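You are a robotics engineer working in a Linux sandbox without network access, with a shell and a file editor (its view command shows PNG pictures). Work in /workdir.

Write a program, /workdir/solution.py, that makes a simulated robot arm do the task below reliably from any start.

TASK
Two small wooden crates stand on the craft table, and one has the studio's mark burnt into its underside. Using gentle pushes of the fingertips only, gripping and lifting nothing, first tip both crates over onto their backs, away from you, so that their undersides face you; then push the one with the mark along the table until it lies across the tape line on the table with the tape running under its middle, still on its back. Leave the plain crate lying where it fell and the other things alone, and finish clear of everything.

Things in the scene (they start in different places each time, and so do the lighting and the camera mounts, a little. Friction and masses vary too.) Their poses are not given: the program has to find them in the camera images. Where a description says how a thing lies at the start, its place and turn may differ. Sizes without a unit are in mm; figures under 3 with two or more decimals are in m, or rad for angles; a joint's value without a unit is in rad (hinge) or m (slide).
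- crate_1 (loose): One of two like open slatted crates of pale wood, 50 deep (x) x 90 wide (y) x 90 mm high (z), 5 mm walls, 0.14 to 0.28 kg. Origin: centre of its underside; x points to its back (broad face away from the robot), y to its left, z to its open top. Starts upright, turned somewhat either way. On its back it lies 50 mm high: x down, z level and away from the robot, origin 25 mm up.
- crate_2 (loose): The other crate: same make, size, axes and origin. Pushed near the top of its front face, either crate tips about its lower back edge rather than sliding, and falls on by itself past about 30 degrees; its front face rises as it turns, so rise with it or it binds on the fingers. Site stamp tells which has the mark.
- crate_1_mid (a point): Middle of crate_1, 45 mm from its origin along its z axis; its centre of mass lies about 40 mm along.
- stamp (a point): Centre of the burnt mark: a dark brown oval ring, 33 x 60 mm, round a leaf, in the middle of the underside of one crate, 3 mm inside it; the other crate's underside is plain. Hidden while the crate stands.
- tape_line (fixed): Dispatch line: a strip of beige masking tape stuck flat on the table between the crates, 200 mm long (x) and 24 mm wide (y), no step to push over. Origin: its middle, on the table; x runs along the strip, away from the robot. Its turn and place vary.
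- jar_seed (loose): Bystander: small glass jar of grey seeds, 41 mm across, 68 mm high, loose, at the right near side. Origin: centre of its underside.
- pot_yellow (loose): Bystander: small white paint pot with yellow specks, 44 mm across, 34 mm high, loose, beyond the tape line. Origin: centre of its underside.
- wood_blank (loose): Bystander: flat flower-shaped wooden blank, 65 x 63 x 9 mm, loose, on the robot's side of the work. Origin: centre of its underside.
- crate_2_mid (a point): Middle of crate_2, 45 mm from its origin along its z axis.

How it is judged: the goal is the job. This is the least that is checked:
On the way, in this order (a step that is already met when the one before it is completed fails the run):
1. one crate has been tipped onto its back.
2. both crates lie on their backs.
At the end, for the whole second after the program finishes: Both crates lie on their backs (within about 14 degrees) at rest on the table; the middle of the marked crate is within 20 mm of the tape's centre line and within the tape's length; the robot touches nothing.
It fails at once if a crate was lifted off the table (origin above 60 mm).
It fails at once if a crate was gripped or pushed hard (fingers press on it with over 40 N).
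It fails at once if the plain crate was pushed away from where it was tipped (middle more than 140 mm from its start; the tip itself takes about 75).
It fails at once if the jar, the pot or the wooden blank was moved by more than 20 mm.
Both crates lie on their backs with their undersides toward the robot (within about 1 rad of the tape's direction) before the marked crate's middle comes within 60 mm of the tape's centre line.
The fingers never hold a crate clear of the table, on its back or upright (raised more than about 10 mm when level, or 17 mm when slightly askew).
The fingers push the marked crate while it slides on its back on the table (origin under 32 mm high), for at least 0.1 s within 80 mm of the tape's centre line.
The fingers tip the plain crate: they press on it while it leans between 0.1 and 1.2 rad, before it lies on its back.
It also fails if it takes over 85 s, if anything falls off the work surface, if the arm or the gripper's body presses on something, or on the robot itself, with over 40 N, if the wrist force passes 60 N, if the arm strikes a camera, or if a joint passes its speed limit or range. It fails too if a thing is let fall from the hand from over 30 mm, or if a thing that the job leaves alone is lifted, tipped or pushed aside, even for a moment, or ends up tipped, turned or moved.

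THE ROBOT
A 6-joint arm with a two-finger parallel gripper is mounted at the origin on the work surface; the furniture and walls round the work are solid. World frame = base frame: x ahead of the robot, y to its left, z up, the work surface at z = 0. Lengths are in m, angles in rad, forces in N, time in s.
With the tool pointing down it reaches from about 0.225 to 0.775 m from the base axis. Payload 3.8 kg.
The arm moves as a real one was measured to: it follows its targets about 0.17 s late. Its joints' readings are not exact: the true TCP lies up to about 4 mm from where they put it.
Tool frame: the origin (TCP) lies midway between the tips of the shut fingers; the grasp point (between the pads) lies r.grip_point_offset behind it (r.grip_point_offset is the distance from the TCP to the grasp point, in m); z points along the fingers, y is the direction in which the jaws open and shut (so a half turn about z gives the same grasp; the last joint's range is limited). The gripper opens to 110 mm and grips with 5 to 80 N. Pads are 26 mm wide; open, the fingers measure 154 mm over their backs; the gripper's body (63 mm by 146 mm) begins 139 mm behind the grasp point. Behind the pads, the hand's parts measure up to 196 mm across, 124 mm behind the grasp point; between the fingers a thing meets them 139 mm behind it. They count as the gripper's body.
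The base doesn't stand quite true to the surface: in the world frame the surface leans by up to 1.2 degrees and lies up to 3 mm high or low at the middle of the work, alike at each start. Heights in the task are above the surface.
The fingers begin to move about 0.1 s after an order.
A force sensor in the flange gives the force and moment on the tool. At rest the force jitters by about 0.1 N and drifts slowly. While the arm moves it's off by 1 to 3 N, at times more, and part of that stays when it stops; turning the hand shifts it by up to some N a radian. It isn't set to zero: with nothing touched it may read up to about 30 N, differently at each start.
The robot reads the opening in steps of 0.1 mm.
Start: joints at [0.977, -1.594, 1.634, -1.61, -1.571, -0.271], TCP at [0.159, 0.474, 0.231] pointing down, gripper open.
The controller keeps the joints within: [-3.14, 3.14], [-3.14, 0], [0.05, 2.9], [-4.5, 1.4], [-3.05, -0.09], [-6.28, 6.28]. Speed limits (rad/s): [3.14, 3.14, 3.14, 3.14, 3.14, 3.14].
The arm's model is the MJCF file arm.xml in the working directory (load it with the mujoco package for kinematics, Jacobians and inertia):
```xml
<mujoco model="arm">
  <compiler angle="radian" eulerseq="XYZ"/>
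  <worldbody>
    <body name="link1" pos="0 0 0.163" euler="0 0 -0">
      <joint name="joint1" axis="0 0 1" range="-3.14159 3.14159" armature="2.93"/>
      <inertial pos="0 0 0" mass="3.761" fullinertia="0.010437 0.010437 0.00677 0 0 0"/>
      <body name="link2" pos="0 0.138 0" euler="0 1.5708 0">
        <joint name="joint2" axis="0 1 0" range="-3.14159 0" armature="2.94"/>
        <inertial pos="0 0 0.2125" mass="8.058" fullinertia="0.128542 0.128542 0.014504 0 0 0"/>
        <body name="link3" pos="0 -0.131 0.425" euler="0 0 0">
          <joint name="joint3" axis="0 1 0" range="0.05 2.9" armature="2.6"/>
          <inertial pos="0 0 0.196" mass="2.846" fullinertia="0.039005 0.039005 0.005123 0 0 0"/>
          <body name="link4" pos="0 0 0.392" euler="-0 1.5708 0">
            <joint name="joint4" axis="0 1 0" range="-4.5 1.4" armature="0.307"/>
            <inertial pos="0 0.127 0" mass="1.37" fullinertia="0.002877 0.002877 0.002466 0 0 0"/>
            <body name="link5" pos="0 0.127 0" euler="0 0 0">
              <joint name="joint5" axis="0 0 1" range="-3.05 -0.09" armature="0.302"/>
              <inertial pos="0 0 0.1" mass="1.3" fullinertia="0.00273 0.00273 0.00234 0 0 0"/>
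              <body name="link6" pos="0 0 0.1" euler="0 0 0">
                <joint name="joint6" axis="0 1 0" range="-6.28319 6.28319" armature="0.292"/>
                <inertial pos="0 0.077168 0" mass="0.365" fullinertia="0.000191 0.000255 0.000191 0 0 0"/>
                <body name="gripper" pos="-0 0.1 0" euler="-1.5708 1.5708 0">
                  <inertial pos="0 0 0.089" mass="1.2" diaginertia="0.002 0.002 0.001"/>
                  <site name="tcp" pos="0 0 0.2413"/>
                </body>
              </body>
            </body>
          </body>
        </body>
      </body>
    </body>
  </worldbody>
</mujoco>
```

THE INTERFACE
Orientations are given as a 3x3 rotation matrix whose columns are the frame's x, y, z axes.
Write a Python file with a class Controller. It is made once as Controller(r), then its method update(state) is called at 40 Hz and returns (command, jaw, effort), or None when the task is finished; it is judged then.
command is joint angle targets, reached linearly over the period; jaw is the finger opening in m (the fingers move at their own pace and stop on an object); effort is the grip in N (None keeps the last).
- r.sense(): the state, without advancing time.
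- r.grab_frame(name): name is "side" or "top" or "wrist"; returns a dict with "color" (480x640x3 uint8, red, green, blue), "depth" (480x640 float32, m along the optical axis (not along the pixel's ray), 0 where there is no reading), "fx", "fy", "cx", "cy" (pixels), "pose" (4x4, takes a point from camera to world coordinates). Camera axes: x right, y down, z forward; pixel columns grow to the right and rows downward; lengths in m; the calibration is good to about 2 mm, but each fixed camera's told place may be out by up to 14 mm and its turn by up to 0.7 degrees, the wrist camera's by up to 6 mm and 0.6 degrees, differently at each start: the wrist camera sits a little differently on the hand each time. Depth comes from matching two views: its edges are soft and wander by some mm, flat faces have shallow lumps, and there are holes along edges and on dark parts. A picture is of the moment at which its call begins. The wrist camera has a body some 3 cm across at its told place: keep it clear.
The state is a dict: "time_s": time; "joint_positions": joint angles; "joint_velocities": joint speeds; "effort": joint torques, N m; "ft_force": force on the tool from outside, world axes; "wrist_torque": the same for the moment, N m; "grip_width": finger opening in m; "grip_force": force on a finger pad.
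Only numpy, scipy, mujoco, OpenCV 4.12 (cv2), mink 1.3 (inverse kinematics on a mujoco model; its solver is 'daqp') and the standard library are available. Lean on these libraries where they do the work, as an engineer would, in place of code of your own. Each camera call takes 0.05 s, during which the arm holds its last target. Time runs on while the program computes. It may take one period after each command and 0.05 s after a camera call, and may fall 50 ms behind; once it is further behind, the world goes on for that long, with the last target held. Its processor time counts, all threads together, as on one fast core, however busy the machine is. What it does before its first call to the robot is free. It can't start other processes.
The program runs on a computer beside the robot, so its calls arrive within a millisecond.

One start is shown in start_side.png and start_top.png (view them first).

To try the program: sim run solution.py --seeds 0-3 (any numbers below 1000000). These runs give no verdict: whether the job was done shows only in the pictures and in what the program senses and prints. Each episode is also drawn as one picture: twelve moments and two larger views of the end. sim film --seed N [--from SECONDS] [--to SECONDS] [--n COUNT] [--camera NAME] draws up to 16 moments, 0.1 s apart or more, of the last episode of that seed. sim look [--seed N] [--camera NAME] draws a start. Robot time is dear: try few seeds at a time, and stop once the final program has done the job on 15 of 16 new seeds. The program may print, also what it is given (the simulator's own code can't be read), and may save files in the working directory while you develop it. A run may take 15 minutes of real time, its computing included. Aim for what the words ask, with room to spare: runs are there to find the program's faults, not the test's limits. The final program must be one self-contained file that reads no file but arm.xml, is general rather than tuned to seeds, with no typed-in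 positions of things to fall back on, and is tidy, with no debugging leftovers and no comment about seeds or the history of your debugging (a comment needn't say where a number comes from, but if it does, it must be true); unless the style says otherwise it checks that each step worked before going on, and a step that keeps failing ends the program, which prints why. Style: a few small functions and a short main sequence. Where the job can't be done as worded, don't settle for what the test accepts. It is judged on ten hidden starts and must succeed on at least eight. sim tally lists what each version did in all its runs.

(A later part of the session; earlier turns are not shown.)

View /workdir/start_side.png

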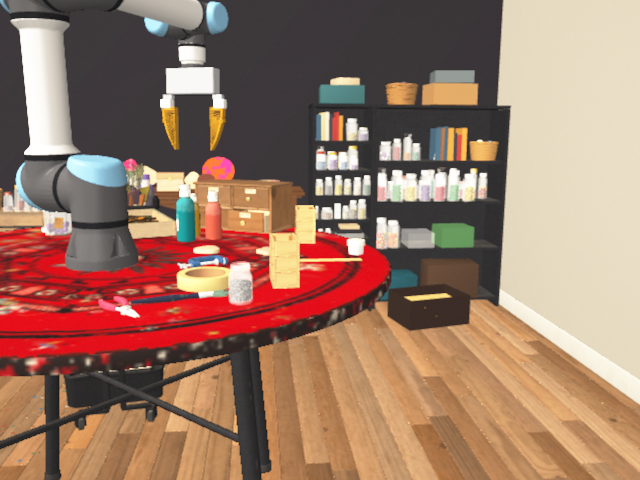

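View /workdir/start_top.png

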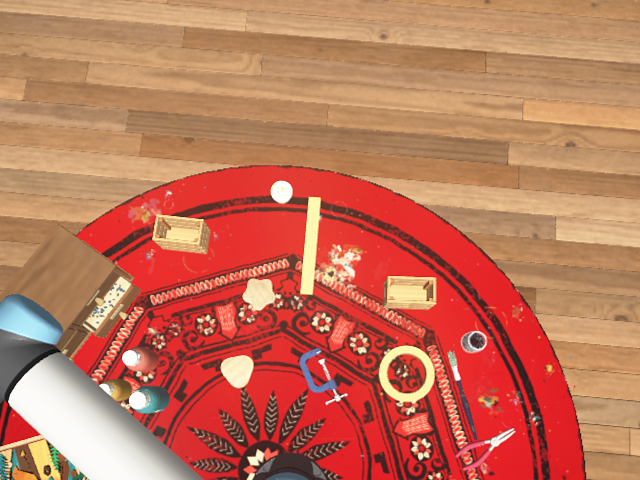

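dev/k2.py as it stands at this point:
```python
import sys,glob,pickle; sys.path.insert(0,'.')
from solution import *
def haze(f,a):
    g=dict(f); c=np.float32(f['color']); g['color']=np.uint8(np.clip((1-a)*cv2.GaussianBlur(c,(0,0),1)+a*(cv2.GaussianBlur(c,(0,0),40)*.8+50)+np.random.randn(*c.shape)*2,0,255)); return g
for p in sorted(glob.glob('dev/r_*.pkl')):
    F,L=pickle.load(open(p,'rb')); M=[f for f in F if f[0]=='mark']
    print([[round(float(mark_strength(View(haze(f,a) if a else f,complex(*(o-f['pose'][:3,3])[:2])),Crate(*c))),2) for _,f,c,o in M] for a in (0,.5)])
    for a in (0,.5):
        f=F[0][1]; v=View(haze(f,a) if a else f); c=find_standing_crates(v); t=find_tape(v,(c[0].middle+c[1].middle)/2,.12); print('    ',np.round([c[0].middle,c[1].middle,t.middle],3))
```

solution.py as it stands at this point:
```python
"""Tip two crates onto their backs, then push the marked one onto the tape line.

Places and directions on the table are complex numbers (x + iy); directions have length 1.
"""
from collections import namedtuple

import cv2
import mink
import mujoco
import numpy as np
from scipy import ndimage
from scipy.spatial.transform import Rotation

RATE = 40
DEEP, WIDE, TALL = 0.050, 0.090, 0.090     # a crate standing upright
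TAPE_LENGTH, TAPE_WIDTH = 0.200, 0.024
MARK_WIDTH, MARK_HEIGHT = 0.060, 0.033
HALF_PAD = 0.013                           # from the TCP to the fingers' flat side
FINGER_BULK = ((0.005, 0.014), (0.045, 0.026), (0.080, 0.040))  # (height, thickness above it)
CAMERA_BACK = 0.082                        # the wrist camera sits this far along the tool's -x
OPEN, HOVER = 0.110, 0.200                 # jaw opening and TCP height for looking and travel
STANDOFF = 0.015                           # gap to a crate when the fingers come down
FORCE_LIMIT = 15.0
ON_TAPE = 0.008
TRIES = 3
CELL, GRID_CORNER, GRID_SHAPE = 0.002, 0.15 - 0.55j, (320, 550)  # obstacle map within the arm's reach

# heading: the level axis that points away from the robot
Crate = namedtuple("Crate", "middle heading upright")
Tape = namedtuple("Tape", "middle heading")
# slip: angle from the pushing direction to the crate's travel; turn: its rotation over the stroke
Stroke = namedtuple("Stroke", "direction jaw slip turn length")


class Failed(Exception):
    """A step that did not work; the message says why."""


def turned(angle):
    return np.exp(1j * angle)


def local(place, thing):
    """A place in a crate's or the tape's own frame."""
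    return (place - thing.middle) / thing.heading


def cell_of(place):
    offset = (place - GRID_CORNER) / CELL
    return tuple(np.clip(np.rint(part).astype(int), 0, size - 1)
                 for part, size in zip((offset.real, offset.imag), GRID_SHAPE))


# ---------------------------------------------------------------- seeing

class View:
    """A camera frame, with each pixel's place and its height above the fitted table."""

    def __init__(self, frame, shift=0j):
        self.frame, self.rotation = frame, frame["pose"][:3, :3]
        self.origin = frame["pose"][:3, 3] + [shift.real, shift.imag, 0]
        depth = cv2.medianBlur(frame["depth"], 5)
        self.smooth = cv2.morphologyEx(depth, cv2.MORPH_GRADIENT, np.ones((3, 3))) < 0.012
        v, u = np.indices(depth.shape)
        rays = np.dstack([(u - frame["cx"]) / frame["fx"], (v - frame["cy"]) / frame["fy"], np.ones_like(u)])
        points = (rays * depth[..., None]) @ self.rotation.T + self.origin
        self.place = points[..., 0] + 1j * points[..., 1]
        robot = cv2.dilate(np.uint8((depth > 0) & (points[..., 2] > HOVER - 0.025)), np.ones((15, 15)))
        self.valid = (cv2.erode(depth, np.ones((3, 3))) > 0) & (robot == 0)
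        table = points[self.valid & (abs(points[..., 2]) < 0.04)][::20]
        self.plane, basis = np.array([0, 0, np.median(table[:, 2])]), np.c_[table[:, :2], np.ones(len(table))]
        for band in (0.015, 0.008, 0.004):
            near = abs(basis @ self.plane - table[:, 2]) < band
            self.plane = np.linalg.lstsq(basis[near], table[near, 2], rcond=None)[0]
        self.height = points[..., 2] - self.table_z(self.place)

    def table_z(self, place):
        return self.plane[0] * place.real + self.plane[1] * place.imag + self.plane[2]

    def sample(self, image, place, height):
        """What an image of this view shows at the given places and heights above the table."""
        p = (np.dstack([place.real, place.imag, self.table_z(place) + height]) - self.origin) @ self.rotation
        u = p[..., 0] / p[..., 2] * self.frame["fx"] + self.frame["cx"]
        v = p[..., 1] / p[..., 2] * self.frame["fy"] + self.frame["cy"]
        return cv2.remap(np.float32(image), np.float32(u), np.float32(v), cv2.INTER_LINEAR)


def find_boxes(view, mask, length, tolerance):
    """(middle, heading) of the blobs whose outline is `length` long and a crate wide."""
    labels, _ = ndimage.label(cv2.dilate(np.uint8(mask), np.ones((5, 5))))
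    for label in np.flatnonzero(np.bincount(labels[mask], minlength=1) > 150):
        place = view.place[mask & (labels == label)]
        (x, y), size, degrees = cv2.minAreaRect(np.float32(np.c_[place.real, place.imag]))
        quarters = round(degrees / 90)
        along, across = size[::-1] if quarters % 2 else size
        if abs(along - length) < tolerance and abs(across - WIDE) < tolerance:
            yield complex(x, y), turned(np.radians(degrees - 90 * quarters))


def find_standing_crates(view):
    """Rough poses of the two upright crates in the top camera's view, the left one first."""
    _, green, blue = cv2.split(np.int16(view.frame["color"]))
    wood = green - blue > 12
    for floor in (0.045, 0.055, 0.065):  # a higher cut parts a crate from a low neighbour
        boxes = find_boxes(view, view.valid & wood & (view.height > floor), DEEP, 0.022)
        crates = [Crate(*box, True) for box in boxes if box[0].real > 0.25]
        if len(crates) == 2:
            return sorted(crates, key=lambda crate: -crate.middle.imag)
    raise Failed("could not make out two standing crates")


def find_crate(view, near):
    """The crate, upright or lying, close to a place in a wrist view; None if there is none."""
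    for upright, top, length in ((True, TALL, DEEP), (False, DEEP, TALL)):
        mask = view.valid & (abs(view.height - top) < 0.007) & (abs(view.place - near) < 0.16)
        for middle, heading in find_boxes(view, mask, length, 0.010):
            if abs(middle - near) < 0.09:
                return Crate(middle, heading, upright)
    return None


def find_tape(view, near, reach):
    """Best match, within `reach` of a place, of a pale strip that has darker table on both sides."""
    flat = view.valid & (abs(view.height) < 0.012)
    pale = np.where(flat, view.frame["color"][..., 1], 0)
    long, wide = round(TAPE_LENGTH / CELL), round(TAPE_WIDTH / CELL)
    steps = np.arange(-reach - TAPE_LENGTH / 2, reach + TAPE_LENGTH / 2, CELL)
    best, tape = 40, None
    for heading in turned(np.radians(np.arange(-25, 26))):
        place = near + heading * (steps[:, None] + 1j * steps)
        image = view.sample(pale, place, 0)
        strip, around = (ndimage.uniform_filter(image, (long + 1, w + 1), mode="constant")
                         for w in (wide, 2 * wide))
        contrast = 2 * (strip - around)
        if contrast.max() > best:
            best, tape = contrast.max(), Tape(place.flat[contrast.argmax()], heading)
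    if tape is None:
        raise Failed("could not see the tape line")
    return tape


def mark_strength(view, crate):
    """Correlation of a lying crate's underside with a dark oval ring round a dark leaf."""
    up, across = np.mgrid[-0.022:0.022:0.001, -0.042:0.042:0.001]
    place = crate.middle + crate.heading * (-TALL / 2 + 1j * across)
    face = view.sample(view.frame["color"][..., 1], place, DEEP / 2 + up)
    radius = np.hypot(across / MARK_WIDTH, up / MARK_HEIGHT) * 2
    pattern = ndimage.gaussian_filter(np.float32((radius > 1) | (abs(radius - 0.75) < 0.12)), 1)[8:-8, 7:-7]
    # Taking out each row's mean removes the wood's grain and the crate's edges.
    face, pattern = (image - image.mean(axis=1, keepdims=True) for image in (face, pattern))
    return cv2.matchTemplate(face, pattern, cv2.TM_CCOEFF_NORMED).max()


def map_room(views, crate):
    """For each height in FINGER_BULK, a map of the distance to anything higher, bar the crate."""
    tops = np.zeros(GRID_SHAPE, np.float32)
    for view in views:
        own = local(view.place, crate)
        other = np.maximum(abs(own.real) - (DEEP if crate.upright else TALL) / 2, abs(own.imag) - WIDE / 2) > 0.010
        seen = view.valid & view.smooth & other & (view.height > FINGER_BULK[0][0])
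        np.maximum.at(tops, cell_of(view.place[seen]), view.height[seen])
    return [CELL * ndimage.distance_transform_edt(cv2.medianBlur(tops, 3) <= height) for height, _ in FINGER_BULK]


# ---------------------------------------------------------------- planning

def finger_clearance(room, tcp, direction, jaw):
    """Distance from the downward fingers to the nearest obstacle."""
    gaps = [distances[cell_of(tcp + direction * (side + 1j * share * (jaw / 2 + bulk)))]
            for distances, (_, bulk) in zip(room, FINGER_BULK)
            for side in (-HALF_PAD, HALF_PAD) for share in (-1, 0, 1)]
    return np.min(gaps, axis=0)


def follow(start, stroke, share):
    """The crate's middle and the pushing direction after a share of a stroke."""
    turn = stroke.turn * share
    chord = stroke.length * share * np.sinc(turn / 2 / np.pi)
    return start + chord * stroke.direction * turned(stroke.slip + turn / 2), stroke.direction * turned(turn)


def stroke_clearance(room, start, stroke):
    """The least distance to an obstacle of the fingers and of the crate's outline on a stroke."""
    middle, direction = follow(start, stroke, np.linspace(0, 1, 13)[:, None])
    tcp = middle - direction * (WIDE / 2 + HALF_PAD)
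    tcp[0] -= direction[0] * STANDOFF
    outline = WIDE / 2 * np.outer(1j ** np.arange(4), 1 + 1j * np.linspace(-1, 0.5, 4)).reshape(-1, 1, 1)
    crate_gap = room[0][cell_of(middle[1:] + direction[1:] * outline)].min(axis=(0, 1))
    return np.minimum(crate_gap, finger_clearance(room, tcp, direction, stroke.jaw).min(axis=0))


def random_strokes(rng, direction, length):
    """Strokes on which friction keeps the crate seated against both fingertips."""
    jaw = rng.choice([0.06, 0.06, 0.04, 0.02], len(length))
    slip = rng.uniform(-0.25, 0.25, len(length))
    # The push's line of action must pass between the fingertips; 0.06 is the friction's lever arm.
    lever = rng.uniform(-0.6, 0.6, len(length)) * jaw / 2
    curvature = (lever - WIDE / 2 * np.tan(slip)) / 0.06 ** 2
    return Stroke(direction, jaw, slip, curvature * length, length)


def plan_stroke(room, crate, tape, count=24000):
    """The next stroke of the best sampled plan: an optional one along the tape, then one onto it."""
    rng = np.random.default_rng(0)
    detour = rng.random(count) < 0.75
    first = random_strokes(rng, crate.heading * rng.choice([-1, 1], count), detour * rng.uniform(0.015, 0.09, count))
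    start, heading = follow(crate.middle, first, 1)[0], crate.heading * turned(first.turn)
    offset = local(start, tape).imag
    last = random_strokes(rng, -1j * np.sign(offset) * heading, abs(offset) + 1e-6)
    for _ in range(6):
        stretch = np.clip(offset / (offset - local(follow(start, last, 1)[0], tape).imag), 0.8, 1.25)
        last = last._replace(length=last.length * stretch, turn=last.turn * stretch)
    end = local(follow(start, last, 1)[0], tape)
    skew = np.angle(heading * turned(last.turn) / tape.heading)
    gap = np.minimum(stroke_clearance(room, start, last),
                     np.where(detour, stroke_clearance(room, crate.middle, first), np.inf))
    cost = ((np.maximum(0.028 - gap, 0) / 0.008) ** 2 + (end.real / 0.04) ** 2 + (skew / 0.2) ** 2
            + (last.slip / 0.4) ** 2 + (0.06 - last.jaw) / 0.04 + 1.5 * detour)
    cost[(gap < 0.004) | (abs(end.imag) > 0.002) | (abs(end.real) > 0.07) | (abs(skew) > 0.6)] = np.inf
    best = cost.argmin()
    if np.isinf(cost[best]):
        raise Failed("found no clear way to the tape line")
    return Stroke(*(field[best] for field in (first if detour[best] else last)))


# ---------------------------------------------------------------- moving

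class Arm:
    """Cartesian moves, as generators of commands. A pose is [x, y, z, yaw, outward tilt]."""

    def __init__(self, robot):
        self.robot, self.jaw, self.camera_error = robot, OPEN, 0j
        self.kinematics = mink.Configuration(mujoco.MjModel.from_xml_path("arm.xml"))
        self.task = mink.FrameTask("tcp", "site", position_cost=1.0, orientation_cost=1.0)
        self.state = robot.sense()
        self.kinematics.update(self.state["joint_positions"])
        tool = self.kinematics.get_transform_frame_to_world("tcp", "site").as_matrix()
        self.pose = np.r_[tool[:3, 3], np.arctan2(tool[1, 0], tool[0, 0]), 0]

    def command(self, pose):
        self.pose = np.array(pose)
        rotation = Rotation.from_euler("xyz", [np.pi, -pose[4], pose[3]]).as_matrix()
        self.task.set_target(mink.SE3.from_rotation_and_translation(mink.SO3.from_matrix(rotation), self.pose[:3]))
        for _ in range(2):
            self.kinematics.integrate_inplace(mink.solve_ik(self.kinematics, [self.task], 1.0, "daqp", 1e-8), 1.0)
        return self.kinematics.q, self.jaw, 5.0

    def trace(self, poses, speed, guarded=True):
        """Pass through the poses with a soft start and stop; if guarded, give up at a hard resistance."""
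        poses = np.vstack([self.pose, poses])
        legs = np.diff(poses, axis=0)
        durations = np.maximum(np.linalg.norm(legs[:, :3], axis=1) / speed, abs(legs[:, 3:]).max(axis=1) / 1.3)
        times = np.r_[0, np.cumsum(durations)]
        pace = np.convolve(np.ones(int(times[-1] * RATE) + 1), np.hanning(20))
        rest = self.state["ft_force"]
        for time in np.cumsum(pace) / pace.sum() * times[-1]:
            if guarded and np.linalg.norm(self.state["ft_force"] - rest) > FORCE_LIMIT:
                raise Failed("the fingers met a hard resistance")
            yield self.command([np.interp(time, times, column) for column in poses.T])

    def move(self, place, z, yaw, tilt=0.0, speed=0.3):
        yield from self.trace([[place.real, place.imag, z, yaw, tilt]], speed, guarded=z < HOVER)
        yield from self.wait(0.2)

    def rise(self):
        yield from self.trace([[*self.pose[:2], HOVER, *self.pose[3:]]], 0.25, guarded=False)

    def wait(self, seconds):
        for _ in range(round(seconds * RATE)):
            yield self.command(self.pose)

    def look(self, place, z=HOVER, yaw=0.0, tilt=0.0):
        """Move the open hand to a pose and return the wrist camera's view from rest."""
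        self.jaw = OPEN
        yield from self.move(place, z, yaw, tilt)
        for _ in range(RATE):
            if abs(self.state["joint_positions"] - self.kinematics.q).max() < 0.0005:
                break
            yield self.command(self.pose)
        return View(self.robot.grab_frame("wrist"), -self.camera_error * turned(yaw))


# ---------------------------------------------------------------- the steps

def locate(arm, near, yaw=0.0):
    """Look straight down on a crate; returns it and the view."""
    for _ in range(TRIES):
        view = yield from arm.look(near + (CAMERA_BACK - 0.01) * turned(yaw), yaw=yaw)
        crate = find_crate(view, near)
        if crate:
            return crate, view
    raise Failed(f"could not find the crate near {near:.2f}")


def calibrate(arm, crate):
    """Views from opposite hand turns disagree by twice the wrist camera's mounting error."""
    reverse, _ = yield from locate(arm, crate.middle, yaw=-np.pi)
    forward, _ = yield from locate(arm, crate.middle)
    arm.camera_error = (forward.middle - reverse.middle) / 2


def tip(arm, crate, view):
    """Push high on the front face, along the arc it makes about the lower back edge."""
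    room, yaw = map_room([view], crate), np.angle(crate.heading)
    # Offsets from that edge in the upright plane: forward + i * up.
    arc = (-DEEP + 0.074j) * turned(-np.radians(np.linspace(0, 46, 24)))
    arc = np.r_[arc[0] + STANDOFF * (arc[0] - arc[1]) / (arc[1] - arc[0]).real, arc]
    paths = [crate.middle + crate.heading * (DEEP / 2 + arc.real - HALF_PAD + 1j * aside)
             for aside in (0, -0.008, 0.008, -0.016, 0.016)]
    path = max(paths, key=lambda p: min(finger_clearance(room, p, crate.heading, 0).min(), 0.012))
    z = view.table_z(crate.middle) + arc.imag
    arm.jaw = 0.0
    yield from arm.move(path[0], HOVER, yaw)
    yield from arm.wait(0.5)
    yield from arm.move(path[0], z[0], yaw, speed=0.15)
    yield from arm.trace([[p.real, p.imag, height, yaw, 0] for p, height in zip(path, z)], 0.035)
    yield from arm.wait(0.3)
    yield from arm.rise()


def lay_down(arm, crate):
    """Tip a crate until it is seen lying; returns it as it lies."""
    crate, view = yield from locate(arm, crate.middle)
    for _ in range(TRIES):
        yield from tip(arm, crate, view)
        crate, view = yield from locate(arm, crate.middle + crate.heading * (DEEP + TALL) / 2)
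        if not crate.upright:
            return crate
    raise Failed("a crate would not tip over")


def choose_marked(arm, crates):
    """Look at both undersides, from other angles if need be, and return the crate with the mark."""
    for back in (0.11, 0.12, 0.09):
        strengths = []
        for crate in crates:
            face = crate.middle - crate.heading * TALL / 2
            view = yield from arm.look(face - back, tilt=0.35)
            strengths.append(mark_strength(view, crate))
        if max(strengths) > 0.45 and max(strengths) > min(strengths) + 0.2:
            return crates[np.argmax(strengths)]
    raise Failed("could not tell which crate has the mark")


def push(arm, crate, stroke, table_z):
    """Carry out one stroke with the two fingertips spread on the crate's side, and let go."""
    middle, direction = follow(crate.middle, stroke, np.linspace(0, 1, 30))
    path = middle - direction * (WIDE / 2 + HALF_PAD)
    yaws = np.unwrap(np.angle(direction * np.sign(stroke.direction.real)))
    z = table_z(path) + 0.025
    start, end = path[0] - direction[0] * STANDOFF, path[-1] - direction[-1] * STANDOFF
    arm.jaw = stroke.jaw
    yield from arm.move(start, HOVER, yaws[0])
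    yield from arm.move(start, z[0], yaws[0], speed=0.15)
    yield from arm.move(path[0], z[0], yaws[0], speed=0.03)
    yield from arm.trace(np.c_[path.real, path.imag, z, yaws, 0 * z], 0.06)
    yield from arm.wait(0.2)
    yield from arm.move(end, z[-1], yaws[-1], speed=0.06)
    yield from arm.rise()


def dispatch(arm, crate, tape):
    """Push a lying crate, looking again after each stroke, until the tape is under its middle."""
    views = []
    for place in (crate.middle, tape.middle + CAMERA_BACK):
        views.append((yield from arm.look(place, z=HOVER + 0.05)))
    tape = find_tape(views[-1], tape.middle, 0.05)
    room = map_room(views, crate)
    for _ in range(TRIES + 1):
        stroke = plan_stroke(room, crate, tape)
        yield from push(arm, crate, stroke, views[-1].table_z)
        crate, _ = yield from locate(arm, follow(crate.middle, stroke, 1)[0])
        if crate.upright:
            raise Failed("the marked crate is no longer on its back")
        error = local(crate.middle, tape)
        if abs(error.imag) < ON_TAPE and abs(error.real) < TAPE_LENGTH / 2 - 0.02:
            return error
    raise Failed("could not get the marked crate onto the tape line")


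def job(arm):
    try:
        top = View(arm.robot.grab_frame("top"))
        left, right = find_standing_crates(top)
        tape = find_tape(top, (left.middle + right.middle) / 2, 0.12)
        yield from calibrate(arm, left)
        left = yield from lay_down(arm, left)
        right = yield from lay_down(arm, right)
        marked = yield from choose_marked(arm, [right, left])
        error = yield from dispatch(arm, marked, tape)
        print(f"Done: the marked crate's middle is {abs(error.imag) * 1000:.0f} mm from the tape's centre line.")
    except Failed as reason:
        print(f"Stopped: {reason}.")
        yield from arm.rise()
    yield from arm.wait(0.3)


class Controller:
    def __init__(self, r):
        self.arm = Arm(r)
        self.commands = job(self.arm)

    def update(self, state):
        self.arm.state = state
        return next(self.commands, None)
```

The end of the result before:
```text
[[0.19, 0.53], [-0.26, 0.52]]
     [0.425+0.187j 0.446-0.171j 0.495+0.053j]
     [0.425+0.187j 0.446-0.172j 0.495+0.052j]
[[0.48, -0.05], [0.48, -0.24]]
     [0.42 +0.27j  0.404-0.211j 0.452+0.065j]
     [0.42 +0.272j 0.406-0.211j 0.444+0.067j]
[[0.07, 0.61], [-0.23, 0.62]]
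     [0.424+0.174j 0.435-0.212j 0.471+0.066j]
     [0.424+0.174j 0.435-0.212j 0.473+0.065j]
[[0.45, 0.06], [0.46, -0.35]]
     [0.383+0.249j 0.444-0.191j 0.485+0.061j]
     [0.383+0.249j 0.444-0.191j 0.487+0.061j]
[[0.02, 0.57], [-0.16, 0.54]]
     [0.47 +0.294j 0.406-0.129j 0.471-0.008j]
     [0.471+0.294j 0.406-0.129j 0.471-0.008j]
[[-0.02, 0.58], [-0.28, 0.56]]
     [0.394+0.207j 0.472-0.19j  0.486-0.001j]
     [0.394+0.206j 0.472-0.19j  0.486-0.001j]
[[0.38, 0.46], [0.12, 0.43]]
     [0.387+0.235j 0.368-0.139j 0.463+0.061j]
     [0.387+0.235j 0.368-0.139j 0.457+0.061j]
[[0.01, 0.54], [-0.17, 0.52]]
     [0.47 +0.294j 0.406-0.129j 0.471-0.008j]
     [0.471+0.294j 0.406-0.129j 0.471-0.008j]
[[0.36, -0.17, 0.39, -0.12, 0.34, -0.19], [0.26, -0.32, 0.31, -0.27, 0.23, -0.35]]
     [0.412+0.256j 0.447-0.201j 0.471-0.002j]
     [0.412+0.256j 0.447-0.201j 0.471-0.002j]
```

```bash
cd /workdir; python - <<'E'
s=open('solution.py').read()
old=s[s.index("def mark_strength"):s.index("def map_room")]
s=s.replace(old,'''def mark_strength(view, crate):
    """How much darker the middle of a lying crate's underside is than the wood to either side."""
    up, across = np.mgrid[-0.010:0.010:0.001, -0.037:0.037:0.001]
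    place = crate.middle + crate.heading * (-TALL / 2 + 1j * across)
    face = cv2.blur(view.sample(view.frame["color"][..., 1], place, DEEP / 2 + up), (2, 2))
    # Filtering along the grain ignores the grain, the crate's edges and broad shading.
    lines = cv2.morphologyEx(face, cv2.MORPH_BLACKHAT, np.ones((1, 21)))
    return lines.mean() / face.mean()


''')
s=s.replace("MARK_WIDTH, MARK_HEIGHT = 0.060, 0.033\n","")
open('solution.py','w').write(s)
E
sed -i 's/Crate(\*c))),2)/Crate(*c))),3)/' dev/k2.py; python dev/k2.py | grep -v '^   '
```

```text
[[0.004, 0.252], [0.009, 0.065]]
[[0.203, 0.004], [0.059, 0.008]]
[[0.002, 0.224], [0.007, 0.063]]
[[0.283, 0.002], [0.088, 0.009]]
[[0.003, 0.159], [0.008, 0.047]]
[[0.004, 0.246], [0.009, 0.063]]
[[0.005, 0.247], [0.01, 0.062]]
[[0.003, 0.16], [0.008, 0.048]]
[[0.106, 0.003, 0.107, 0.003, 0.092, 0.005], [0.036, 0.009, 0.039, 0.008, 0.033, 0.008]]
```

```bash
cd /workdir; sed -i 's/if max(strengths) > 0.45 and max(strengths) > min(strengths) + 0.2:/if max(strengths) > max(0.025, 2.5 * min(strengths)):/' solution.py; sim run solution.py --seeds 2000,3000-3007 | grep -v -e drawn -e printed
```

```text
seed 2000: ran (49.15 s, 0.65 s of it while the program computed)
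  peaks (forces smoothed over 0.04 s; joint_speed as a share of its limit): {'wrist_N': 1.86, 'joint_speed': 0.54}
    Done: the marked crate's middle is 0 mm from the tape's centre line.
seed 3000: ran (50.7 s, 0.5 s of it while the program computed)
  peaks (forces smoothed over 0.04 s; joint_speed as a share of its limit): {'wrist_N': 1.92, 'joint_speed': 0.53}
    Done: the marked crate's middle is 1 mm from the tape's centre line.
seed 3001: ran (48.51 s, 0.76 s of it while the program computed)
  peaks (forces smoothed over 0.04 s; joint_speed as a share of its limit): {'wrist_N': 1.9, 'joint_speed': 0.47}
    Done: the marked crate's middle is 1 mm from the tape's centre line.
seed 3002: ran (49.21 s, 0.61 s of it while the program computed)
  peaks (forces smoothed over 0.04 s; joint_speed as a share of its limit): {'wrist_N': 2.39, 'joint_speed': 0.57}
    Done: the marked crate's middle is 0 mm from the tape's centre line.
seed 3003: ran (49.28 s, 0.61 s of it while the program computed)
  peaks (forces smoothed over 0.04 s; joint_speed as a share of its limit): {'wrist_N': 2.04, 'joint_speed': 0.5}
    Done: the marked crate's middle is 1 mm from the tape's centre line.
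seed 3004: ran (57.92 s, 1.34 s of it while the program computed)
  peaks (forces smoothed over 0.04 s; joint_speed as a share of its limit): {'wrist_N': 2.05, 'joint_speed': 0.46}
    Done: the marked crate's middle is 1 mm from the tape's centre line.
seed 3005: ran (47.79 s, 0.49 s of it while the program computed)
  peaks (forces smoothed over 0.04 s; joint_speed as a share of its limit): {'wrist_N': 1.91, 'joint_speed': 0.42}
    Done: the marked crate's middle is 0 mm from the tape's centre line.
seed 3006: ran (60.01 s, 1.08 s of it while the program computed)
  peaks (forces smoothed over 0.04 s; joint_speed as a share of its limit): {'wrist_N': 3.33, 'joint_speed': 0.46}
    Done: the marked crate's middle is 1 mm from the tape's centre line.
seed 3007: ran (48.99 s, 0.59 s of it while the program computed)
  peaks (forces smoothed over 0.04 s; joint_speed as a share of its limit): {'wrist_N': 1.86, 'joint_speed': 0.47}
    Done: the marked crate's middle is 0 mm from the tape's centre line.
9 run
```

```bash
cd /workdir; sim run solution.py --seeds 3008-3015 | grep -v -e drawn -e printed
for s in $(seq 3000 3015); do f=$(sim look --seed $s --camera top | awk '{print $2}'); cp $f dev/st_$s.png; done
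cat > dev/cmp.py <<'E'
import cv2,numpy as np,glob
rows=[]
for s in range(3000,3016):
    a=cv2.imread(f'dev/st_{s}.png'); f=cv2.imread(glob.glob(f'pics/film_*_{s}.png')[0]); H=f.shape[0]
    b=cv2.resize(f[H-450:,600:],(640,480)); w=f[H-450:,:600]
    rows.append(np.hstack([a[140:380,110:530],b[140:380,110:530],cv2.resize(w[:300,130:470],(272,240))]))
for k,n in ((0,'a'),(8,'b')): cv2.imwrite(f'dev/{n}.png',np.vstack([np.hstack(rows[k+2*r:k+2*r+2]) for r in range(4)]))
E
python dev/cmp.py
```

View /workdir/dev/a.png

View /workdir/dev/b.png

```text
seed 3008: ran (49.0 s, 0.65 s of it while the program computed)
  peaks (forces smoothed over 0.04 s; joint_speed as a share of its limit): {'wrist_N': 4.93, 'joint_speed': 0.56}
    Done: the marked crate's middle is 1 mm from the tape's centre line.
seed 3009: ran (50.03 s, 0.57 s of it while the program computed)
  peaks (forces smoothed over 0.04 s; joint_speed as a share of its limit): {'wrist_N': 5.7, 'joint_speed': 0.45}
    Done: the marked crate's middle is 1 mm from the tape's centre line.
seed 3010: ran (48.93 s, 0.68 s of it while the program computed)
  peaks (forces smoothed over 0.04 s; joint_speed as a share of its limit): {'wrist_N': 1.86, 'joint_speed': 0.55}
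    Done: the marked crate's middle is 0 mm from the tape's centre line.
seed 3011: ran (48.68 s, 0.53 s of it while the program computed)
  peaks (forces smoothed over 0.04 s; joint_speed as a share of its limit): {'wrist_N': 2.04, 'joint_speed': 0.56}
    Done: the marked crate's middle is 0 mm from the tape's centre line.
seed 3012: ran (49.39 s, 0.72 s of it while the program computed)
  peaks (forces smoothed over 0.04 s; joint_speed as a share of its limit): {'wrist_N': 2.7, 'joint_speed': 0.57}
    Done: the marked crate's middle is 1 mm from the tape's centre line.
seed 3013: ran (51.43 s, 0.6 s of it while the program computed)
  peaks (forces smoothed over 0.04 s; joint_speed as a share of its limit): {'wrist_N': 3.48, 'joint_speed': 0.57}
    Done: the marked crate's middle is 0 mm from the tape's centre line.
seed 3014: ran (49.94 s, 0.47 s of it while the program computed)
  peaks (forces smoothed over 0.04 s; joint_speed as a share of its limit): {'wrist_N': 2.96, 'joint_speed': 0.55}
    Done: the marked crate's middle is 0 mm from the tape's centre line.
seed 3015: ran (49.83 s, 0.68 s of it while the program computed)
  peaks (forces smoothed over 0.04 s; joint_speed as a share of its limit): {'wrist_N': 1.91, 'joint_speed': 0.54}
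    Done: the marked crate's middle is 1 mm from the tape's centre line.
8 run
```

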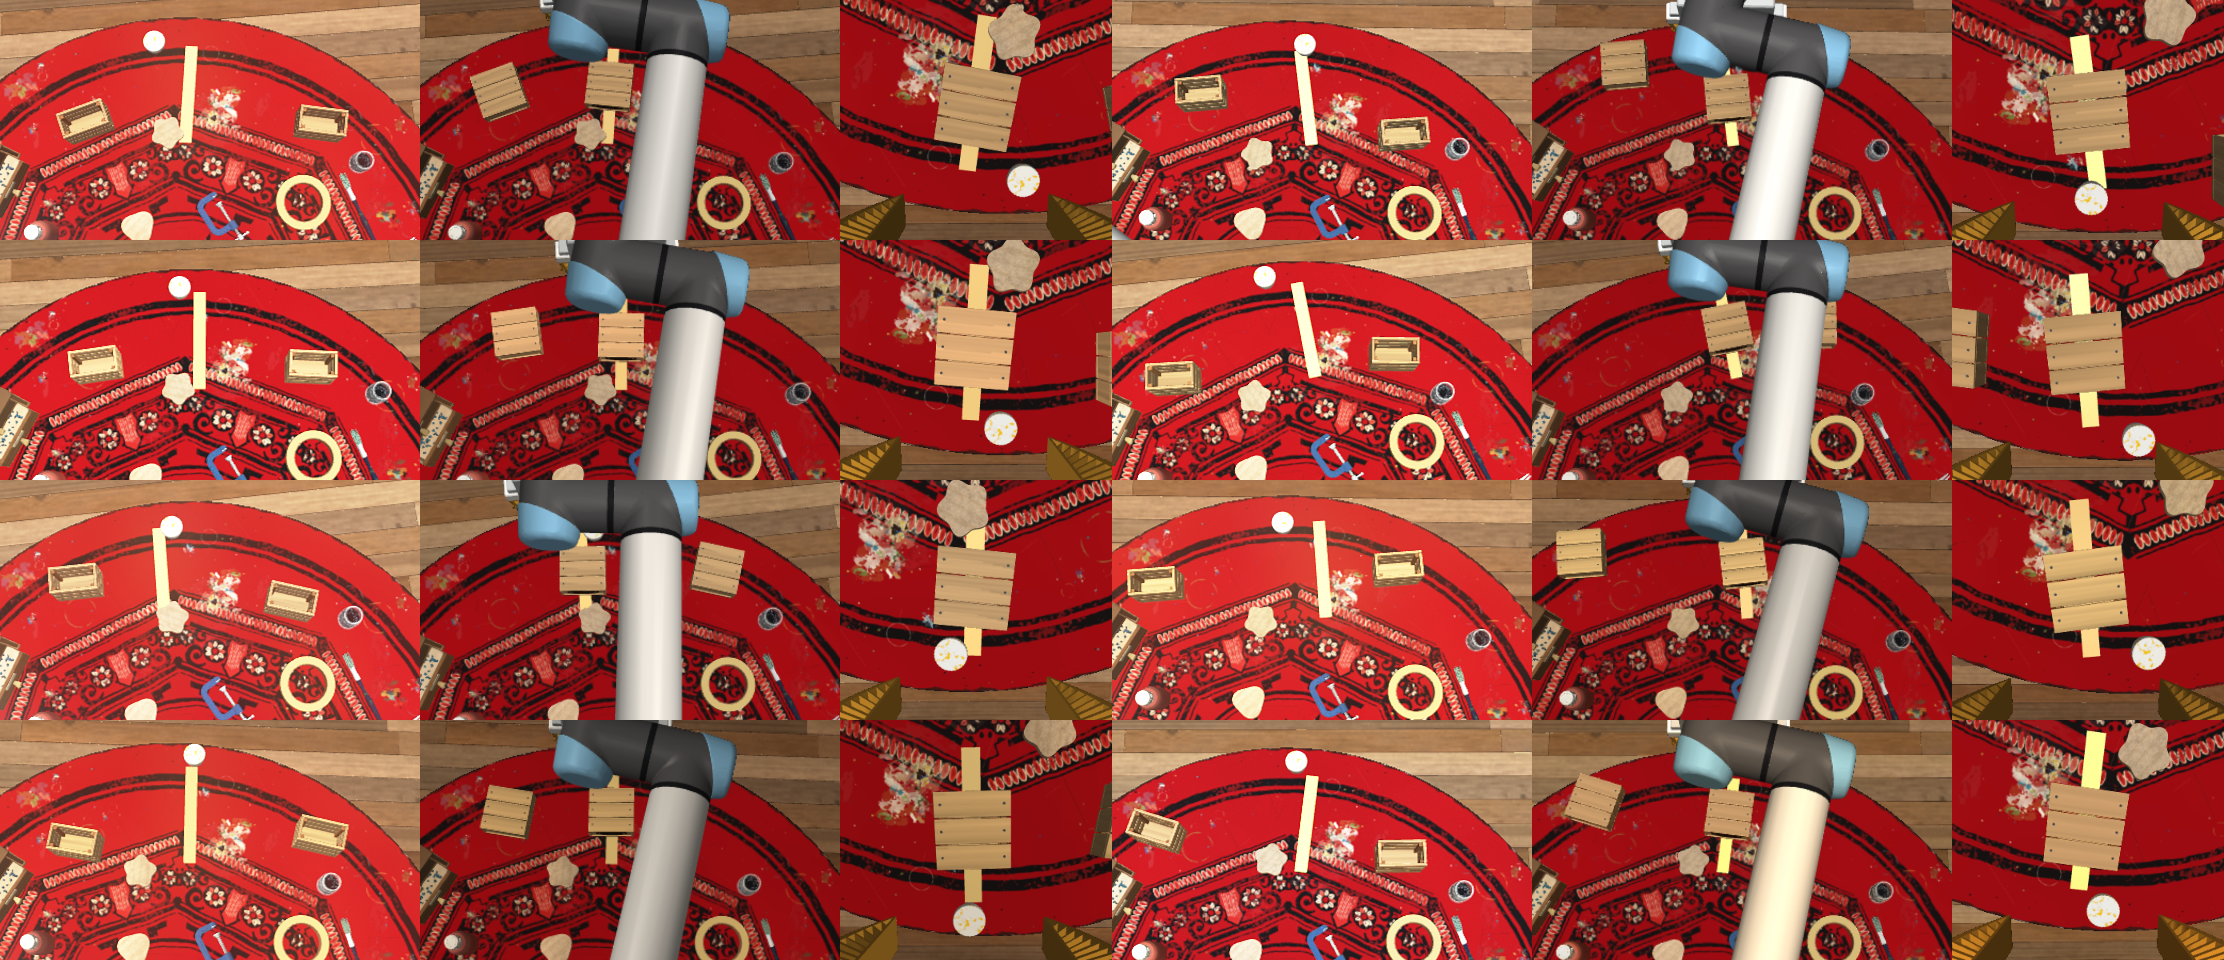

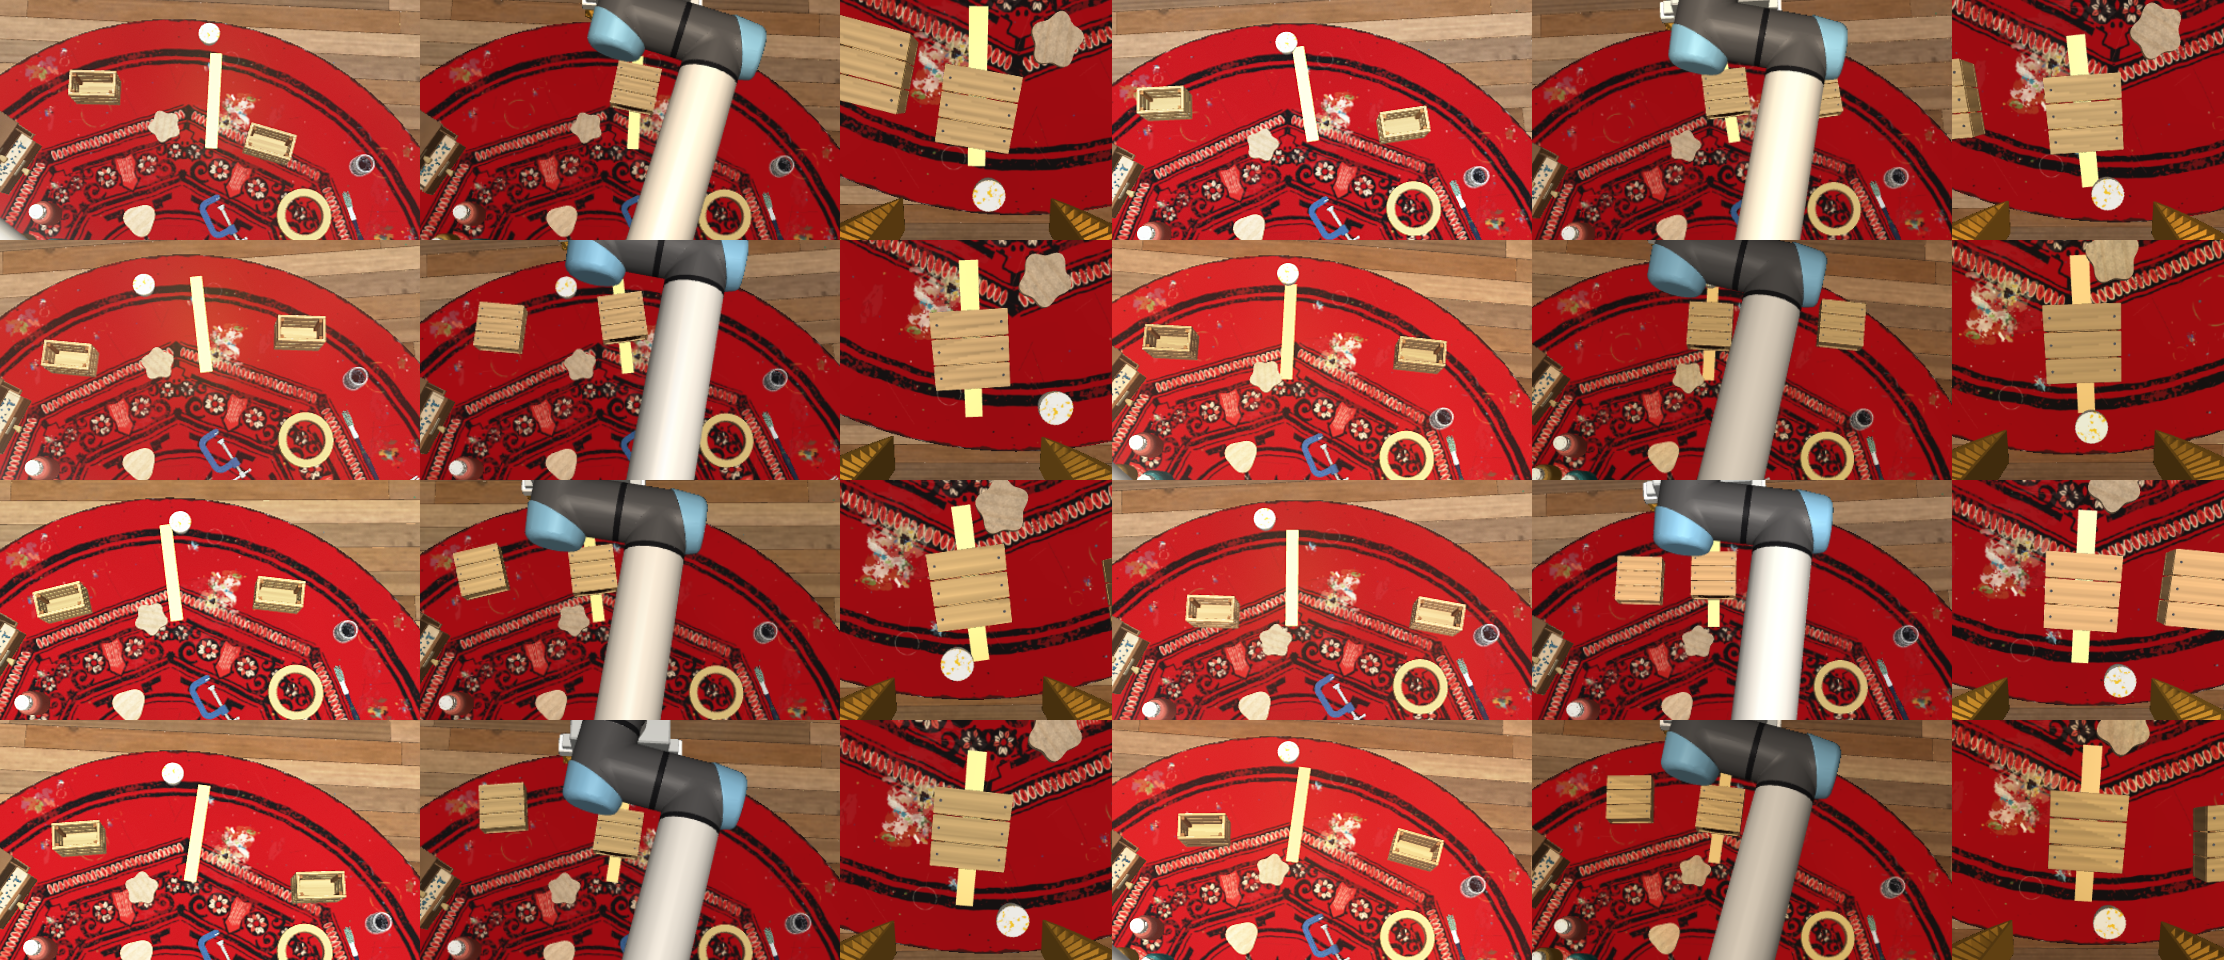

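```bash
cd /workdir; for s in $(seq 3000 3015); do f=$(sim film --seed $s --from 27.2 --to 29.6 --n 2 --camera wrist | awk '{print $2}'); cp $f dev/mk_$s.png; done
python - <<'E'
import cv2,numpy as np
ims=[cv2.imread(f'dev/mk_{s}.png') for s in range(3000,3016)]; print(ims[0].shape)
H,W=ims[0].shape[:2]; w=H*4//3
ims=[np.hstack([cv2.resize(i[int(H*.4):int(H*.8),k*w+int(w*.32):k*w+int(w*.68)],(220,180)) for k in (0,1)]+[np.zeros((180,15,3),'u1')]) for i in ims]
cv2.imwrite('dev/a.png',np.vstack([np.hstack(ims[r*4:r*4+4]) for r in range(4)]))
E
cp $(sim film --seed 3009 --from 35 --to 47 --n 16 --camera wrist | awk '{print $2}') dev/b.png; sim tally; sed -n 1,400p solution.py | awk 'length>120' ; wc -l solution.py
```

View /workdir/dev/a.png

View /workdir/dev/b.png

```text
(450, 1200, 3)
version 1, dev/cap.py: 4 runs, on seeds 0-3; peak wrist force 0 N, highest fall 0 mm, largest shift of a thing to be left alone 0 mm
version 2, dev/cap2.py: 2 runs, on seeds 4-5; peak wrist force 2 N, highest fall 0 mm, largest shift of a thing to be left alone 0 mm
version 3, dev/dbg.py: 2 runs, on seeds 0-1; peak wrist force 3 N, highest fall 1 mm, largest shift of a thing to be left alone 0 mm
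version 4, dev/dbg.py: 5 runs, on seeds 102,104,117,132,137; peak wrist force 4 N, highest fall 2 mm, largest shift of a thing to be left alone 0 mm
version 5, dev/force.py: 1 runs, on seeds 104; peak wrist force 3 N, highest fall 2 mm, largest shift of a thing to be left alone 0 mm
version 6, solution.py: 8 runs, on seeds 2000-2007; peak wrist force 4 N, highest fall 2 mm, largest shift of a thing to be left alone 0 mm
version 7, dev/dbg.py: 1 runs, on seeds 2000; peak wrist force 2 N, highest fall 0 mm, largest shift of a thing to be left alone 0 mm
version 8, solution.py as it stands: 17 runs, on seeds 2000,3000-3015; peak wrist force 6 N, highest fall 1 mm, largest shift of a thing to be left alone 0 mm
402 solution.py
```

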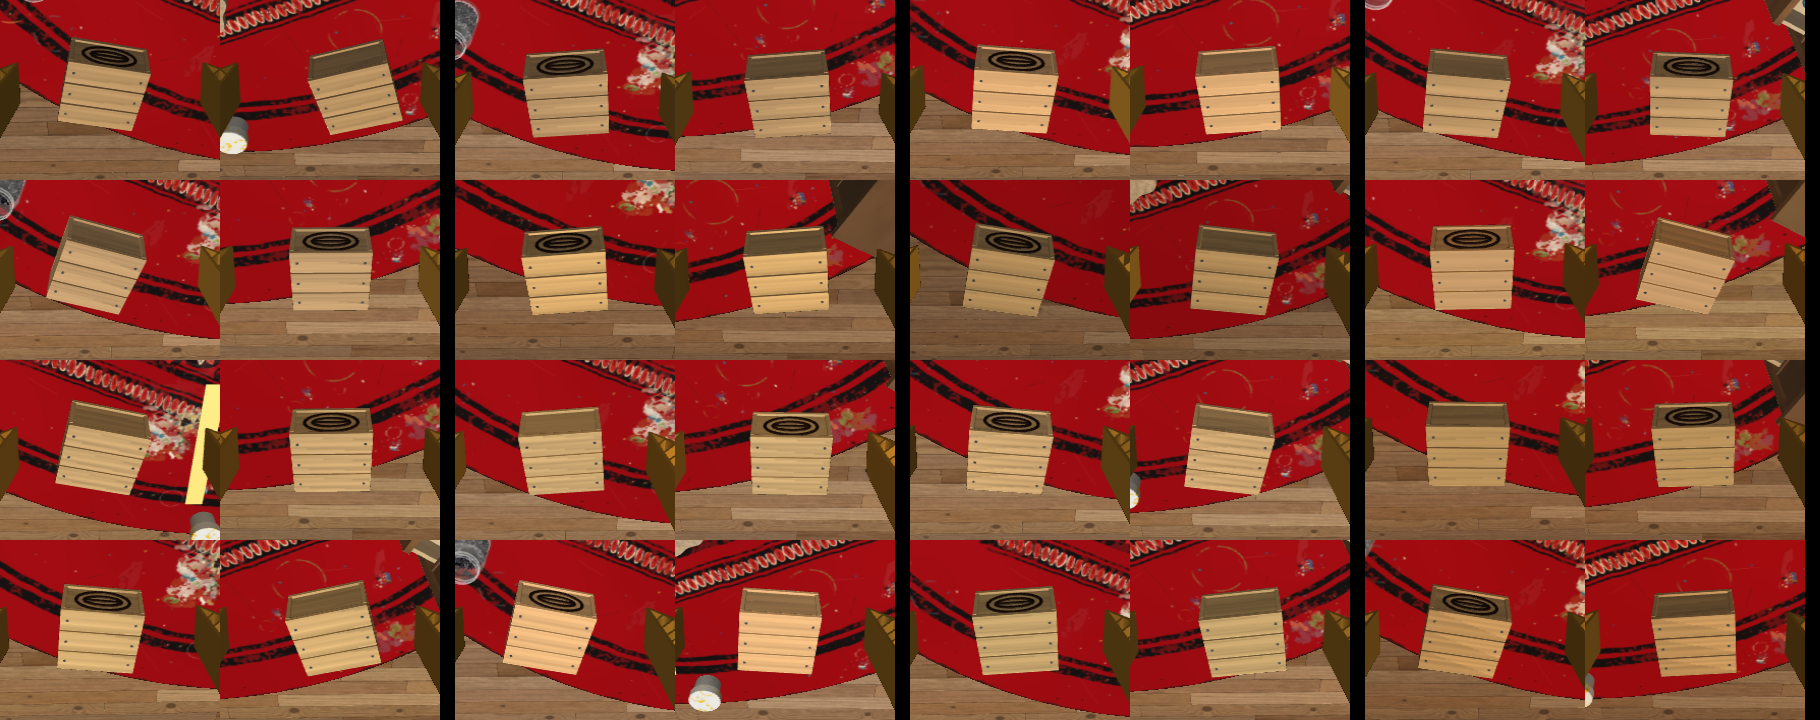

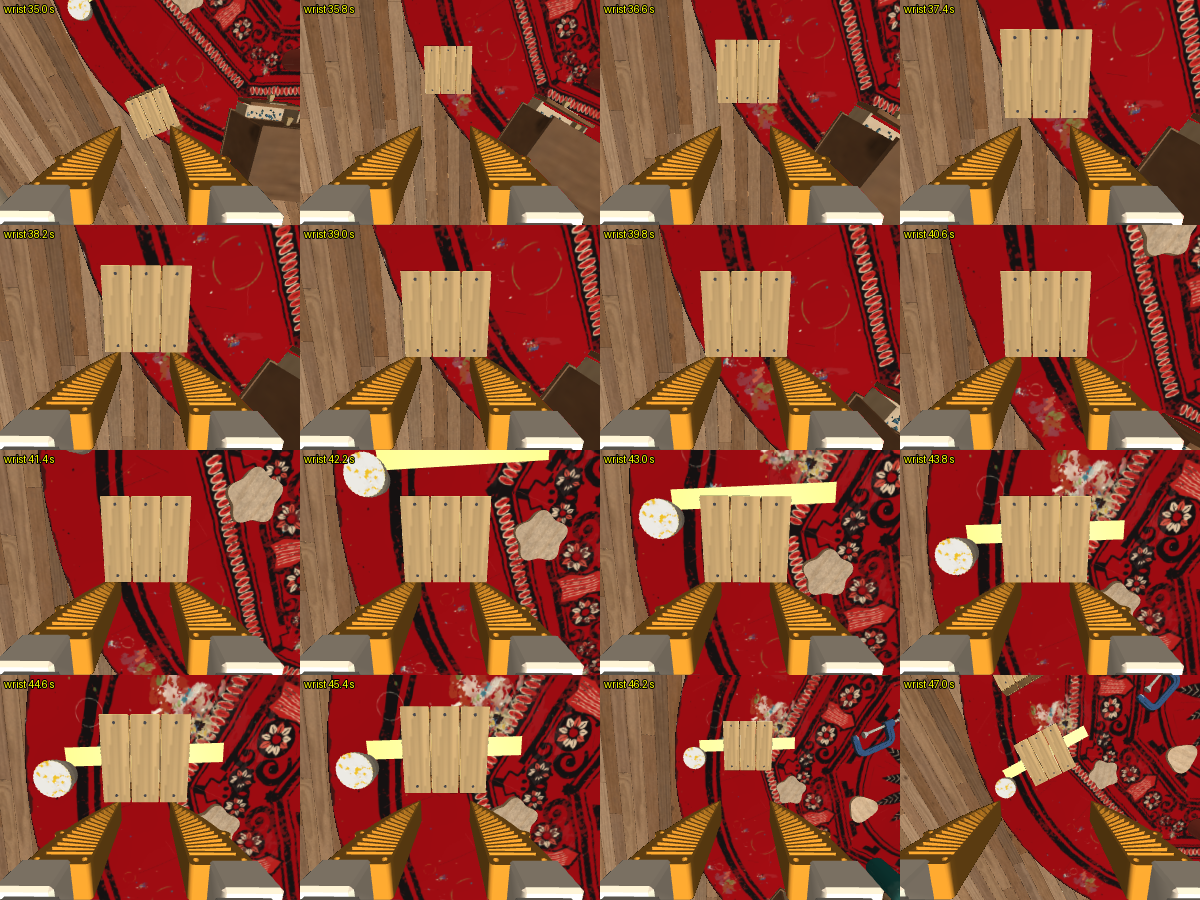

